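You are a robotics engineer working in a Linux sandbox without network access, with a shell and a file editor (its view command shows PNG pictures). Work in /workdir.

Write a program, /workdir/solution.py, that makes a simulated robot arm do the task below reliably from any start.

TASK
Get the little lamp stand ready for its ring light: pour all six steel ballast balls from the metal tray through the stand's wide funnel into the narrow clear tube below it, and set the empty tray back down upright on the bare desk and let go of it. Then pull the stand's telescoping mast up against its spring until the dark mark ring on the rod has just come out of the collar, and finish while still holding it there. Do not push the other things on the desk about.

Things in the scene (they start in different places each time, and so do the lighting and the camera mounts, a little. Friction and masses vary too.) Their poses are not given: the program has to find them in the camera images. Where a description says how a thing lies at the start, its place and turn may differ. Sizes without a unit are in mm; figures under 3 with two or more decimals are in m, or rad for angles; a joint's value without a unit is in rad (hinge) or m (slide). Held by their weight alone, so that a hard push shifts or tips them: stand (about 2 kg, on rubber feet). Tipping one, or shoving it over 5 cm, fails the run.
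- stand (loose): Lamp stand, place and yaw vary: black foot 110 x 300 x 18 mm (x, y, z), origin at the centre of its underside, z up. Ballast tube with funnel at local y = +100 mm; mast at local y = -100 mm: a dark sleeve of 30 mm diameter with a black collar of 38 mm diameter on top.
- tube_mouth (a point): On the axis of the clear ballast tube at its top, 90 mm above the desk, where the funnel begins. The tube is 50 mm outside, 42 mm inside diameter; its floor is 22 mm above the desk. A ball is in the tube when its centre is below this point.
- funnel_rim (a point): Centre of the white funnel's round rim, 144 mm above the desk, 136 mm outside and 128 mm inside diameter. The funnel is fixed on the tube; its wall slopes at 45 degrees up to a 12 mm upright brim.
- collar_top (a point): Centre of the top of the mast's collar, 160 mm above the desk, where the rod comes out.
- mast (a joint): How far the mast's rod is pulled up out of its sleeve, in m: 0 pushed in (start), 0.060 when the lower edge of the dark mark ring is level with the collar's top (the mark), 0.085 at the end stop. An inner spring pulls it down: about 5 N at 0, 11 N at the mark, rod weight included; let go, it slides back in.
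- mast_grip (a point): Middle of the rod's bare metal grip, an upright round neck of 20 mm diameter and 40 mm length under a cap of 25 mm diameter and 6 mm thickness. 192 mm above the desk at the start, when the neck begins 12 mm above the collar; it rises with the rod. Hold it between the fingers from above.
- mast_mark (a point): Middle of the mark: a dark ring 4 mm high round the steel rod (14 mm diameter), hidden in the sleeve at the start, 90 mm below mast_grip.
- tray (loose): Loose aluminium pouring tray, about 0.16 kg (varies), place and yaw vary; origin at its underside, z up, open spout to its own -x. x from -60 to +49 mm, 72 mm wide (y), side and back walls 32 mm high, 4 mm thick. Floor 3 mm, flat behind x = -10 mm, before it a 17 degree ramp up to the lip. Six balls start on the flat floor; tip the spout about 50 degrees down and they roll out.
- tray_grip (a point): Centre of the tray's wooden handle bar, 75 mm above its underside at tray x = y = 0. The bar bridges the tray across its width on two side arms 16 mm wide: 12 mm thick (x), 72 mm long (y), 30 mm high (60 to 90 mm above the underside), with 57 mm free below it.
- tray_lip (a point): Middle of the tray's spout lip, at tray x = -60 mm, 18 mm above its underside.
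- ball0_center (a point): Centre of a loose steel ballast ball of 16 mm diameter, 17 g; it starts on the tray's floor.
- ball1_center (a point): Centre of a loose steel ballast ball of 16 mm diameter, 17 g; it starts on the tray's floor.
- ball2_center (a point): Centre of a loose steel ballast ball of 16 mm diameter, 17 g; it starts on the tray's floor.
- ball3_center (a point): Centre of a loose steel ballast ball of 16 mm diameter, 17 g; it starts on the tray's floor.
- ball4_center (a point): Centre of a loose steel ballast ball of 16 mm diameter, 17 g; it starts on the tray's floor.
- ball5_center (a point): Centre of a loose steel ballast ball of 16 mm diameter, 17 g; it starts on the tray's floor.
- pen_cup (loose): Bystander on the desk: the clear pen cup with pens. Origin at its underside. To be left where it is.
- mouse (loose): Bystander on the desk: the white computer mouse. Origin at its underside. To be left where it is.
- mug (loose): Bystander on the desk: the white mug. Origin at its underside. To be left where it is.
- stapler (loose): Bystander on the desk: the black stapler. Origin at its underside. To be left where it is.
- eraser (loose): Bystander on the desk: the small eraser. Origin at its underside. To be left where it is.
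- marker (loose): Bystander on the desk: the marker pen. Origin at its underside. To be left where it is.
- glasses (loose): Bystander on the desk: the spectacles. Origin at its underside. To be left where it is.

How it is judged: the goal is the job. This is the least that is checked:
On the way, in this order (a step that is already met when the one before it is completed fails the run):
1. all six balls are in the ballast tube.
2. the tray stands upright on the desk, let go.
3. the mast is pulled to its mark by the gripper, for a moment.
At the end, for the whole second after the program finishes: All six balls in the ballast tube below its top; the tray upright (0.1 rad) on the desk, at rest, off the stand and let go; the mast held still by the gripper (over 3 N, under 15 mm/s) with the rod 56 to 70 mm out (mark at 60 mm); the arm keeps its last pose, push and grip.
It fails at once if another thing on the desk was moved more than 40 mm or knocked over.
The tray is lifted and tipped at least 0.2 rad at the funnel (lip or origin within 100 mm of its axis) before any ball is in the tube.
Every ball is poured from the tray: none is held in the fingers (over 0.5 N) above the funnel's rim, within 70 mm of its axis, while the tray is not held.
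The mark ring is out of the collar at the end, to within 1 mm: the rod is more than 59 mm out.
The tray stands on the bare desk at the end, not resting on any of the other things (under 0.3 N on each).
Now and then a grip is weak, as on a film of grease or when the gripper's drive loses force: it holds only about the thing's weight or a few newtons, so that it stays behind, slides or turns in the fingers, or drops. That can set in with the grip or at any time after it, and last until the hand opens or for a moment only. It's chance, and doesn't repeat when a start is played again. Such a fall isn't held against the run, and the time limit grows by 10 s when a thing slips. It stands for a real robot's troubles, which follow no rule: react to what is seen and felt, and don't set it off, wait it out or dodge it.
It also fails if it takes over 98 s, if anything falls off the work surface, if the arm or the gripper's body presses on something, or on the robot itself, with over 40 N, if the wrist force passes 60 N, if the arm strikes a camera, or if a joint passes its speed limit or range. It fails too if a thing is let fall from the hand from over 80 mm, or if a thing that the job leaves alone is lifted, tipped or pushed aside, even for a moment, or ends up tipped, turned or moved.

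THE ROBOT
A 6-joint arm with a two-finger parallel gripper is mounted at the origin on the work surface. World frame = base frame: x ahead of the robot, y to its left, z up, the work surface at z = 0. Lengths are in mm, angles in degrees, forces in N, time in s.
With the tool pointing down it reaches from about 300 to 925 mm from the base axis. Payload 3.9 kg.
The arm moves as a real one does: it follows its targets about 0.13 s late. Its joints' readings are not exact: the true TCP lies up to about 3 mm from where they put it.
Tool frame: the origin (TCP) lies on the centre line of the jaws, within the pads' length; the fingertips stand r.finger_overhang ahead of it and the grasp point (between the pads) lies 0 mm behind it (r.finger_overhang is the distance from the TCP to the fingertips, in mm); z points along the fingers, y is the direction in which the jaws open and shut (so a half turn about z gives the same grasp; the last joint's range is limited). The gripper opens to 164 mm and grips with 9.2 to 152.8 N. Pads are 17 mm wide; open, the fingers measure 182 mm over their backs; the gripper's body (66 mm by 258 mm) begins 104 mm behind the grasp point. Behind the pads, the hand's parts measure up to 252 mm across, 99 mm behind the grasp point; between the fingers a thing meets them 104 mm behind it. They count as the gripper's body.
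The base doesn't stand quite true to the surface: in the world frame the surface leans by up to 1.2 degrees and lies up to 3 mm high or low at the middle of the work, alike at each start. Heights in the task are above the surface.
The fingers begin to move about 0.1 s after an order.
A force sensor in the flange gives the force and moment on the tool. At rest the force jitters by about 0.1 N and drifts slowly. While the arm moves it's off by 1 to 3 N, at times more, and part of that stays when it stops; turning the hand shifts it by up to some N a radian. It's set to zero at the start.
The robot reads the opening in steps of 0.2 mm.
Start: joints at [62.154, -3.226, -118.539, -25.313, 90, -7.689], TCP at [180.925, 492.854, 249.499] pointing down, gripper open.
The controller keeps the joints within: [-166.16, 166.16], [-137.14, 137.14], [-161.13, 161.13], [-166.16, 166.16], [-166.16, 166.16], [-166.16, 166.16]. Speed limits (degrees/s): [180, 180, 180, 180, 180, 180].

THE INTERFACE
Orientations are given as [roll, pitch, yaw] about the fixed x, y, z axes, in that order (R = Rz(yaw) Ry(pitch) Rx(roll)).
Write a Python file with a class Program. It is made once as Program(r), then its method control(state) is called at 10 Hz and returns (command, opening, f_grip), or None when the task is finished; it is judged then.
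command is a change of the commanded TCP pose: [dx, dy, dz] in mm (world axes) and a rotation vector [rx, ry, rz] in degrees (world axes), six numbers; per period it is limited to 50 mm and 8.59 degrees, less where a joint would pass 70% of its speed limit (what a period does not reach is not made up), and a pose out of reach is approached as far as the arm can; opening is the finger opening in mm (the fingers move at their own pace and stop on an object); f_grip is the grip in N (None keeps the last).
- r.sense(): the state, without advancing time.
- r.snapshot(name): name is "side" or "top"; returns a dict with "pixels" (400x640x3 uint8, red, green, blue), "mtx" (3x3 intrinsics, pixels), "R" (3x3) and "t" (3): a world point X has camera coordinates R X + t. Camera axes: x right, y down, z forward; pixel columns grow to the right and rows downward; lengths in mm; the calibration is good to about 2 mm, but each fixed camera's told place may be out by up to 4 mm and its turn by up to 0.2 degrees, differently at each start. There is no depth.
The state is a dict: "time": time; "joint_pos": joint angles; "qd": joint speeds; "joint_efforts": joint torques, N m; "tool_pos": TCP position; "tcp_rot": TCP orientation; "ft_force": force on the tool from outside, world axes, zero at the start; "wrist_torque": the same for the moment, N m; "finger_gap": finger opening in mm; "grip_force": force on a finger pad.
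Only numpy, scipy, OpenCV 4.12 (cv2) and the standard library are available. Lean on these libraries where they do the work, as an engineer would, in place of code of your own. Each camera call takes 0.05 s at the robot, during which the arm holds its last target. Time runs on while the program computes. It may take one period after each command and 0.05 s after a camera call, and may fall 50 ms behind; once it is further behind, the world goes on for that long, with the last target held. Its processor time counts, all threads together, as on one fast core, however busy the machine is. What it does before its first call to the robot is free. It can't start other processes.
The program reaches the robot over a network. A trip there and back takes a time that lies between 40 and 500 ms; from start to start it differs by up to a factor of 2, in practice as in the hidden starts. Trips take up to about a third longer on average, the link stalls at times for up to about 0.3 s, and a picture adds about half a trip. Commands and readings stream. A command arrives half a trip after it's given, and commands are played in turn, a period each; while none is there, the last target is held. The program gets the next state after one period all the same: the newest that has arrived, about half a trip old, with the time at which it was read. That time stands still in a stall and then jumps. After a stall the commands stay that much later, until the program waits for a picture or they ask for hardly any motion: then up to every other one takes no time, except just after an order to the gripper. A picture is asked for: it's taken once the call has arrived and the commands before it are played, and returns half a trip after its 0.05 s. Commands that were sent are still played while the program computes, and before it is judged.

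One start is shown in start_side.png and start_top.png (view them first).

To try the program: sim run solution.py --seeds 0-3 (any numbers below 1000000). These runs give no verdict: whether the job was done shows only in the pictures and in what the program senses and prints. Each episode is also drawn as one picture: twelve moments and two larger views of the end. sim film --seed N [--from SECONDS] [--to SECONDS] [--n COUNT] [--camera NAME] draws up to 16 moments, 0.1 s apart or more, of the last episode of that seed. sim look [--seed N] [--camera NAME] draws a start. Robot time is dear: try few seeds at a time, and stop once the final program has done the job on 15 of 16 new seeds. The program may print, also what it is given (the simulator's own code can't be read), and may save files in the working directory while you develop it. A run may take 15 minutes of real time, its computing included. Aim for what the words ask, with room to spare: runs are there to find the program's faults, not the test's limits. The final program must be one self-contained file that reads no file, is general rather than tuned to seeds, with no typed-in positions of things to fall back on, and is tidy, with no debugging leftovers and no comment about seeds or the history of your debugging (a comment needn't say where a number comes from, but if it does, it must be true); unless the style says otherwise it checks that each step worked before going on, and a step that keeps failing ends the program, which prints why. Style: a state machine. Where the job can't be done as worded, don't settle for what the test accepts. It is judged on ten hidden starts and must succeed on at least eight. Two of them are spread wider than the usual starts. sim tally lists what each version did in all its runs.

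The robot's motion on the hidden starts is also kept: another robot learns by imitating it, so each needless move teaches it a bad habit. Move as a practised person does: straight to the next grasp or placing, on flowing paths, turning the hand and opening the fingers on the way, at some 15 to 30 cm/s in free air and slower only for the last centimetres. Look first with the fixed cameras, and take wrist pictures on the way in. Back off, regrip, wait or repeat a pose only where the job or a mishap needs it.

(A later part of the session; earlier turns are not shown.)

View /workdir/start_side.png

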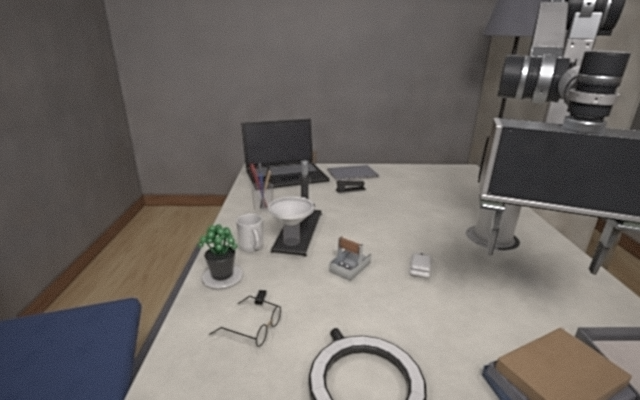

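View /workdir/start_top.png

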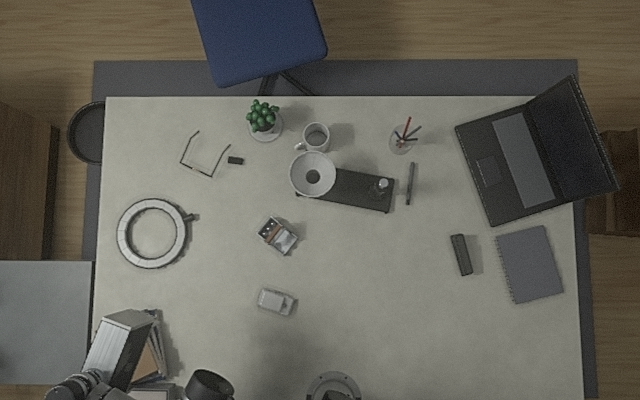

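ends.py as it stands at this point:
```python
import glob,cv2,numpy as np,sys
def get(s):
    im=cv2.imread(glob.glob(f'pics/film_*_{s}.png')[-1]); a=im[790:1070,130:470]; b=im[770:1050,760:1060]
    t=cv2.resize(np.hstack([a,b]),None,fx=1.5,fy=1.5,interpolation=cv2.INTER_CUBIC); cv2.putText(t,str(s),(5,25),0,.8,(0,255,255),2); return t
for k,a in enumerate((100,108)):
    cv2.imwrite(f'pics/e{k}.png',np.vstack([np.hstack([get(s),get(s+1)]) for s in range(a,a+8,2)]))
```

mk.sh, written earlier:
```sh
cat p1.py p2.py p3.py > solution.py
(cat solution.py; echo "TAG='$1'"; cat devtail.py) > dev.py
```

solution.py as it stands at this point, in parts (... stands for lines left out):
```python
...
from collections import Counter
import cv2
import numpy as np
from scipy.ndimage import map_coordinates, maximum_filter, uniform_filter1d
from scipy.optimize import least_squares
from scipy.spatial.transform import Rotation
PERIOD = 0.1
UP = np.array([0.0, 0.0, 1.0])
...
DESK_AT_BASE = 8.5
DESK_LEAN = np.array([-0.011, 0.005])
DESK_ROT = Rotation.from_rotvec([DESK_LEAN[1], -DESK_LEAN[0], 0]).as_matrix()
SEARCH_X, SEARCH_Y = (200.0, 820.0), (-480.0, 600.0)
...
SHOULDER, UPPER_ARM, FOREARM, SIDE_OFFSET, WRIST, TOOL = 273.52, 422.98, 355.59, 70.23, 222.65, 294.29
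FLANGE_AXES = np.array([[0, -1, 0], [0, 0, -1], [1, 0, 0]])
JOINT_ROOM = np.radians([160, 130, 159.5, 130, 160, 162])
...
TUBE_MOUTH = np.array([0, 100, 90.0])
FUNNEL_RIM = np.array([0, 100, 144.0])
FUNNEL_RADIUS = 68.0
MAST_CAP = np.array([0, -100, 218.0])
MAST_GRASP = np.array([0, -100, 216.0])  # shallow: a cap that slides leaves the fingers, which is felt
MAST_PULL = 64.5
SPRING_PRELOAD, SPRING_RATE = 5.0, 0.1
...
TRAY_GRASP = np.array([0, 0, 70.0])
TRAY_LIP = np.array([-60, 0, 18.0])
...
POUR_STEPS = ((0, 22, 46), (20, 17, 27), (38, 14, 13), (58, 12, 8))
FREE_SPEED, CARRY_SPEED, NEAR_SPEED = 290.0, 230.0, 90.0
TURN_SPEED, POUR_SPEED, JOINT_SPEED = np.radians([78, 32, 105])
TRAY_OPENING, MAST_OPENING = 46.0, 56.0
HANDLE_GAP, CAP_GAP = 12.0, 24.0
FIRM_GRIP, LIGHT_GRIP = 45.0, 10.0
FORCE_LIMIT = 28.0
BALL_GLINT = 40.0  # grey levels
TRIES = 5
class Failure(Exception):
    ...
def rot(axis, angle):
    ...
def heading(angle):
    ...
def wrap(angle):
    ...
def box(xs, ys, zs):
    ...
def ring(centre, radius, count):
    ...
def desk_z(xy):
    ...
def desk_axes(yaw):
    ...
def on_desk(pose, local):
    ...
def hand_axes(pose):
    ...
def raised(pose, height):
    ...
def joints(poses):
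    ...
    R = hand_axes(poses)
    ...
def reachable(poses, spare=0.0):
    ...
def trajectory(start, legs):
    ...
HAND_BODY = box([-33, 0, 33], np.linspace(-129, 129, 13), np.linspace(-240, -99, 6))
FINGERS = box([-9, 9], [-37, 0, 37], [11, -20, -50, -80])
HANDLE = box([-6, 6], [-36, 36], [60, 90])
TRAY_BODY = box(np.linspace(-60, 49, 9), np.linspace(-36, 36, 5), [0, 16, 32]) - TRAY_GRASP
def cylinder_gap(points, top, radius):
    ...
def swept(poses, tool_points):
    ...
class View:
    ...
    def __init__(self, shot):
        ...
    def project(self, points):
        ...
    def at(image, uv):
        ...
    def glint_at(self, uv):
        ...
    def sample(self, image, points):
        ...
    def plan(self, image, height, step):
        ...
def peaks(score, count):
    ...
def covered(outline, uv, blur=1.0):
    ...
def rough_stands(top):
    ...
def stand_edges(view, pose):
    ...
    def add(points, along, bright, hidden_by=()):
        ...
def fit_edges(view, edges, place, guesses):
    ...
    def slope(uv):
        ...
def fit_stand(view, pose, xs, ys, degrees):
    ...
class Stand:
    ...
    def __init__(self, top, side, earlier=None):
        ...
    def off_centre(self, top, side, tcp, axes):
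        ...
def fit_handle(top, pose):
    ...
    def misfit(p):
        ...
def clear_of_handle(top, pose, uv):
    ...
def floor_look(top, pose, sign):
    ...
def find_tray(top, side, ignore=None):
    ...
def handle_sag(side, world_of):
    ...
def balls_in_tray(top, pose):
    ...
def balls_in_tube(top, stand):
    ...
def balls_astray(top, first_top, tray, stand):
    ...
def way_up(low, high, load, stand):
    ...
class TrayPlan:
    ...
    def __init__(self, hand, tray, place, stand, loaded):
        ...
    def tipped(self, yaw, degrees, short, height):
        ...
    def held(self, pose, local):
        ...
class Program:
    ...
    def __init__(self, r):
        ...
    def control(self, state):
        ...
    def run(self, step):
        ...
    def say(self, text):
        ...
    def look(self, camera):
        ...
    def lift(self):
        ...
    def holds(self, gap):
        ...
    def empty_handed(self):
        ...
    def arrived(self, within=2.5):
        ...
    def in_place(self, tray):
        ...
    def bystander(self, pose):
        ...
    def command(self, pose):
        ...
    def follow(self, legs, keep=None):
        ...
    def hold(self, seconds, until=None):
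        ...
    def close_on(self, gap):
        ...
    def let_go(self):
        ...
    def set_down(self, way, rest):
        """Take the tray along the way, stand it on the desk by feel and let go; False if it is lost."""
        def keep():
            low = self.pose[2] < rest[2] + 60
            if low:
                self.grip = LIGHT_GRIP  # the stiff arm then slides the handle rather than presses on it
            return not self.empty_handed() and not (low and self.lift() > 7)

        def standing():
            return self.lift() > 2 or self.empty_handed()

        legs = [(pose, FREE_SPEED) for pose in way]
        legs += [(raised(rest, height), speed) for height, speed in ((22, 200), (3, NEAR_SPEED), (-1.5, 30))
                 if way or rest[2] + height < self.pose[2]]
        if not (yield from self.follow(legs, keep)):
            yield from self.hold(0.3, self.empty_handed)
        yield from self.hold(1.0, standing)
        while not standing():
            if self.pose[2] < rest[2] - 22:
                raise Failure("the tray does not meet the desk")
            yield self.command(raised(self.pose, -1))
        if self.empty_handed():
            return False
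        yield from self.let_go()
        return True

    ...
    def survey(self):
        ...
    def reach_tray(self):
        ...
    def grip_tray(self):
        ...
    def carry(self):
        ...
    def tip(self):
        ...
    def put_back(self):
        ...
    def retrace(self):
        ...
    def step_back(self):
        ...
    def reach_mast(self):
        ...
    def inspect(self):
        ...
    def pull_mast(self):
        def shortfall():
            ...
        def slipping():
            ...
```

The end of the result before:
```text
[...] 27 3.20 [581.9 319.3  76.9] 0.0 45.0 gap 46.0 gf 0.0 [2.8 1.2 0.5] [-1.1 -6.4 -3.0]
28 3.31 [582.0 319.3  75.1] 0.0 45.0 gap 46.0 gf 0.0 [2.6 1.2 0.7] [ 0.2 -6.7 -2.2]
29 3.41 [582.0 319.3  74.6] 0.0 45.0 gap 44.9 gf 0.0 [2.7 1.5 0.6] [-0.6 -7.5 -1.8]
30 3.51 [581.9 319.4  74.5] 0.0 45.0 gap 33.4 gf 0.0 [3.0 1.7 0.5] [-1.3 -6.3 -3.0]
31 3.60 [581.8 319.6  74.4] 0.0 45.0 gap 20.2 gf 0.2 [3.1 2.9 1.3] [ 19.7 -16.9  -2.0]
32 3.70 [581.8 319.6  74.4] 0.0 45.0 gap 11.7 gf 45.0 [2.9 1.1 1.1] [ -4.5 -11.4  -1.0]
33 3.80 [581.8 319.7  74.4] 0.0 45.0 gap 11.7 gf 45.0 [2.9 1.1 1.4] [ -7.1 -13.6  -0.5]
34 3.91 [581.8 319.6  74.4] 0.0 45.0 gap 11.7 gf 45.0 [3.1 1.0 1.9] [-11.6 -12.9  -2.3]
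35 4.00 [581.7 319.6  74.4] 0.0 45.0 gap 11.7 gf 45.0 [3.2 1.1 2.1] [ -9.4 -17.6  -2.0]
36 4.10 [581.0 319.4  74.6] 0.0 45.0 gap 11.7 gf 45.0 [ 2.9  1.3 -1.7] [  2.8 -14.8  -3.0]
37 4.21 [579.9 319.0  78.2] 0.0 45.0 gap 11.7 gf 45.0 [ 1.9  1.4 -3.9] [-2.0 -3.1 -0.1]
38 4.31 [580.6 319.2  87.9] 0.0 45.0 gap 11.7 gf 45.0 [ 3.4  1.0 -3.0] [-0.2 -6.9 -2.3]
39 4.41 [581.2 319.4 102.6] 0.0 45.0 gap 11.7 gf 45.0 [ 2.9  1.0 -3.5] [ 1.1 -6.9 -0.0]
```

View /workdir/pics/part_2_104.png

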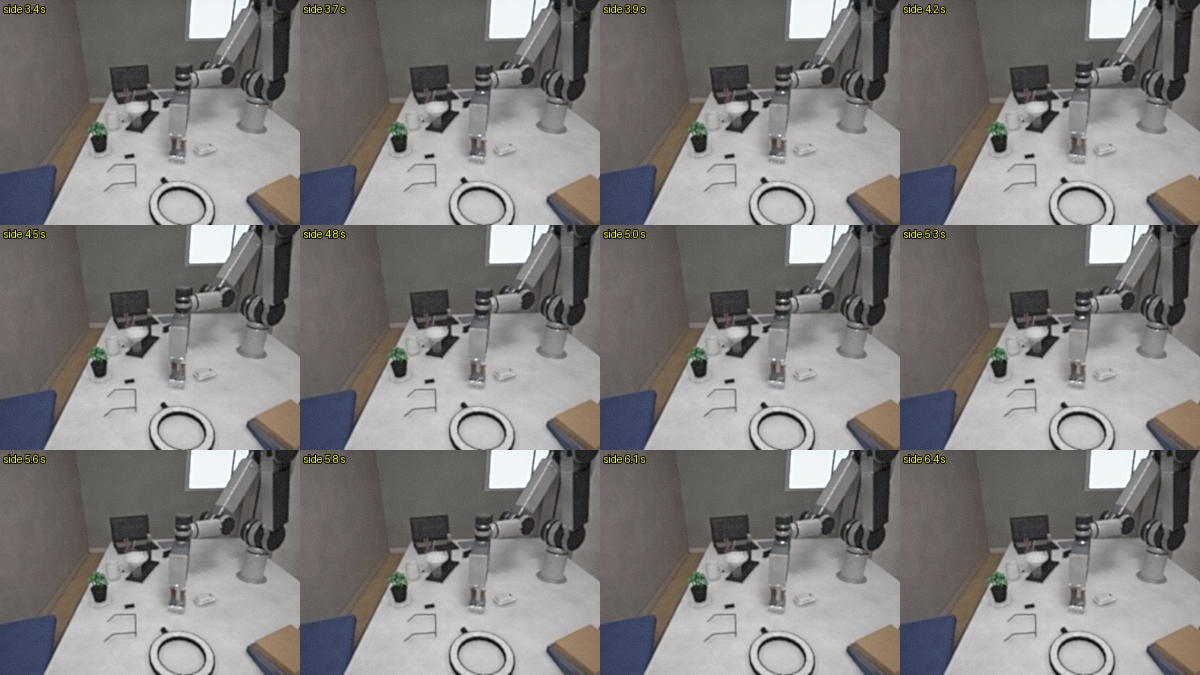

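```bash
cd /workdir; python3 - <<'E'
s=open('p3.py').read()
s=s.replace("low = self.pose[2] < rest[2] + 60","low = self.pose[2] < rest[2] + 42")
s=s.replace("return self.lift() > 2 or self.empty_handed()","return self.lift() > -0.3 or self.empty_handed()  # its weight is off the hand")
s=s.replace('''        while not standing():
            if self.pose[2] < rest[2] - 22:
                raise Failure("the tray does not meet the desk")
''','''        while not standing() and self.pose[2] > rest[2] - 20:
''')
open('p3.py','w').write(s)
E
sh mk.sh f; sim run solution.py --seeds 200-207 > r3.txt; grep -v -E "s  (survey|reach_tray|grip_tray|carry|tip|put_back|reach_mast|inspect|pull_mast)$|printed|drawn" r3.txt; grep -c " s  " r3.txt
```

```text
seed 200: ran (20.41 s, 0.24 s of it while the program computed)
  peaks (forces smoothed over 0.04 s; joint_speed as a share of its limit): {'wrist_N': 12.38, 'joint_speed': 0.49}
     19.0 s  done: balls poured, tray put back, mast held at its mark
seed 201: ran (19.67 s, 0.23 s of it while the program computed)
  peaks (forces smoothed over 0.04 s; joint_speed as a share of its limit): {'wrist_N': 12.04, 'joint_speed': 0.47}
     18.3 s  done: balls poured, tray put back, mast held at its mark
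seed 202: ran (19.07 s, 0.15 s of it while the program computed)
  peaks (forces smoothed over 0.04 s; joint_speed as a share of its limit): {'wrist_N': 12.26, 'joint_speed': 0.43}
     17.7 s  done: balls poured, tray put back, mast held at its mark
seed 203: ran (20.34 s, 0.18 s of it while the program computed)
  peaks (forces smoothed over 0.04 s; joint_speed as a share of its limit): {'wrist_N': 12.15, 'joint_speed': 0.44}
     18.9 s  done: balls poured, tray put back, mast held at its mark
seed 204: ran (20.39 s, 0.16 s of it while the program computed)
  peaks (forces smoothed over 0.04 s; joint_speed as a share of its limit): {'wrist_N': 12.3, 'joint_speed': 0.55}
     19.0 s  done: balls poured, tray put back, mast held at its mark
seed 205: ran (19.57 s, 0.14 s of it while the program computed)
  peaks (forces smoothed over 0.04 s; joint_speed as a share of its limit): {'wrist_N': 12.06, 'joint_speed': 0.44}
     18.2 s  done: balls poured, tray put back, mast held at its mark
seed 206: ran (20.09 s, 0.2 s of it while the program computed)
  peaks (forces smoothed over 0.04 s; joint_speed as a share of its limit): {'wrist_N': 12.04, 'joint_speed': 0.46}
     18.7 s  done: balls poured, tray put back, mast held at its mark
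seed 207: ran (20.18 s, 0.25 s of it while the program computed)
  peaks (forces smoothed over 0.04 s; joint_speed as a share of its limit): {'wrist_N': 12.47, 'joint_speed': 0.44}
     18.8 s  done: balls poured, tray put back, mast held at its mark
8 run
80
```

```bash
cd /workdir; sim run solution.py --seeds 208-215 > r4.txt; grep -v -E "s  (survey|reach_tray|grip_tray|carry|tip|put_back|reach_mast|inspect|pull_mast)$|printed|drawn" r4.txt; grep -c " s  " r4.txt; sed -i 's/(100,108)/(200,208)/' ends.py; python3 ends.py; sim tally | tail -8
```

View /workdir/pics/e0.png

View /workdir/pics/e1.png

```text
seed 208: ran (20.99 s, 0.17 s of it while the program computed)
  peaks (forces smoothed over 0.04 s; joint_speed as a share of its limit): {'wrist_N': 11.95, 'joint_speed': 0.58}
     19.6 s  done: balls poured, tray put back, mast held at its mark
seed 209: ran (20.22 s, 0.2 s of it while the program computed)
  peaks (forces smoothed over 0.04 s; joint_speed as a share of its limit): {'wrist_N': 11.95, 'joint_speed': 0.57}
     18.8 s  done: balls poured, tray put back, mast held at its mark
seed 210: ran (19.45 s, 0.14 s of it while the program computed)
  peaks (forces smoothed over 0.04 s; joint_speed as a share of its limit): {'wrist_N': 12.24, 'joint_speed': 0.57}
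     18.1 s  done: balls poured, tray put back, mast held at its mark
seed 211: ran (19.67 s, 0.16 s of it while the program computed)
  peaks (forces smoothed over 0.04 s; joint_speed as a share of its limit): {'wrist_N': 12.26, 'joint_speed': 0.44}
     18.3 s  done: balls poured, tray put back, mast held at its mark
seed 212: ran (20.56 s, 0.14 s of it while the program computed)
  peaks (forces smoothed over 0.04 s; joint_speed as a share of its limit): {'wrist_N': 12.12, 'joint_speed': 0.49}
     19.1 s  done: balls poured, tray put back, mast held at its mark
seed 213: ran (20.0 s, 0.1 s of it while the program computed)
  peaks (forces smoothed over 0.04 s; joint_speed as a share of its limit): {'wrist_N': 12.38, 'joint_speed': 0.42}
     18.6 s  done: balls poured, tray put back, mast held at its mark
seed 214: ran (20.8 s, 0.1 s of it while the program computed)
  peaks (forces smoothed over 0.04 s; joint_speed as a share of its limit): {'wrist_N': 12.0, 'joint_speed': 0.56}
     19.4 s  done: balls poured, tray put back, mast held at its mark
seed 215: ran (19.57 s, 0.22 s of it while the program computed)
  peaks (forces smoothed over 0.04 s; joint_speed as a share of its limit): {'wrist_N': 12.29, 'joint_speed': 0.41}
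     18.1 s  done: balls poured, tray put back, mast held at its mark
8 run
80
version 8, f1.py: 1 runs, on seeds 10; peak wrist force 21 N, highest fall 86 mm, largest shift of a thing to be left alone 0 mm
version 9, f2.py: 1 runs, on seeds 11; peak wrist force 4 N, highest fall 77 mm, largest shift of a thing to be left alone 0 mm
version 10, f3.py: 1 runs, on seeds 12; peak wrist force 19 N, highest fall 78 mm, largest shift of a thing to be left alone 0 mm
version 11, f1.py: 2 runs, on seeds 13-14; peak wrist force 12 N, highest fall 106 mm, largest shift of a thing to be left alone 7 mm
version 12, f2.py: 1 runs, on seeds 15; peak wrist force 12 N, highest fall 106 mm, largest shift of a thing to be left alone 0 mm
version 13, solution.py: 16 runs, on seeds 100-115; peak wrist force 22 N, highest fall 90 mm, largest shift of a thing to be left alone 0 mm
version 14, dev.py: 4 runs, on seeds 108-109,111-112; peak wrist force 12 N, highest fall 81 mm, largest shift of a thing to be left alone 0 mm
version 15, solution.py as it stands: 16 runs, on seeds 200-215; peak wrist force 12 N, highest fall 90 mm, largest shift of a thing to be left alone 0 mm
```

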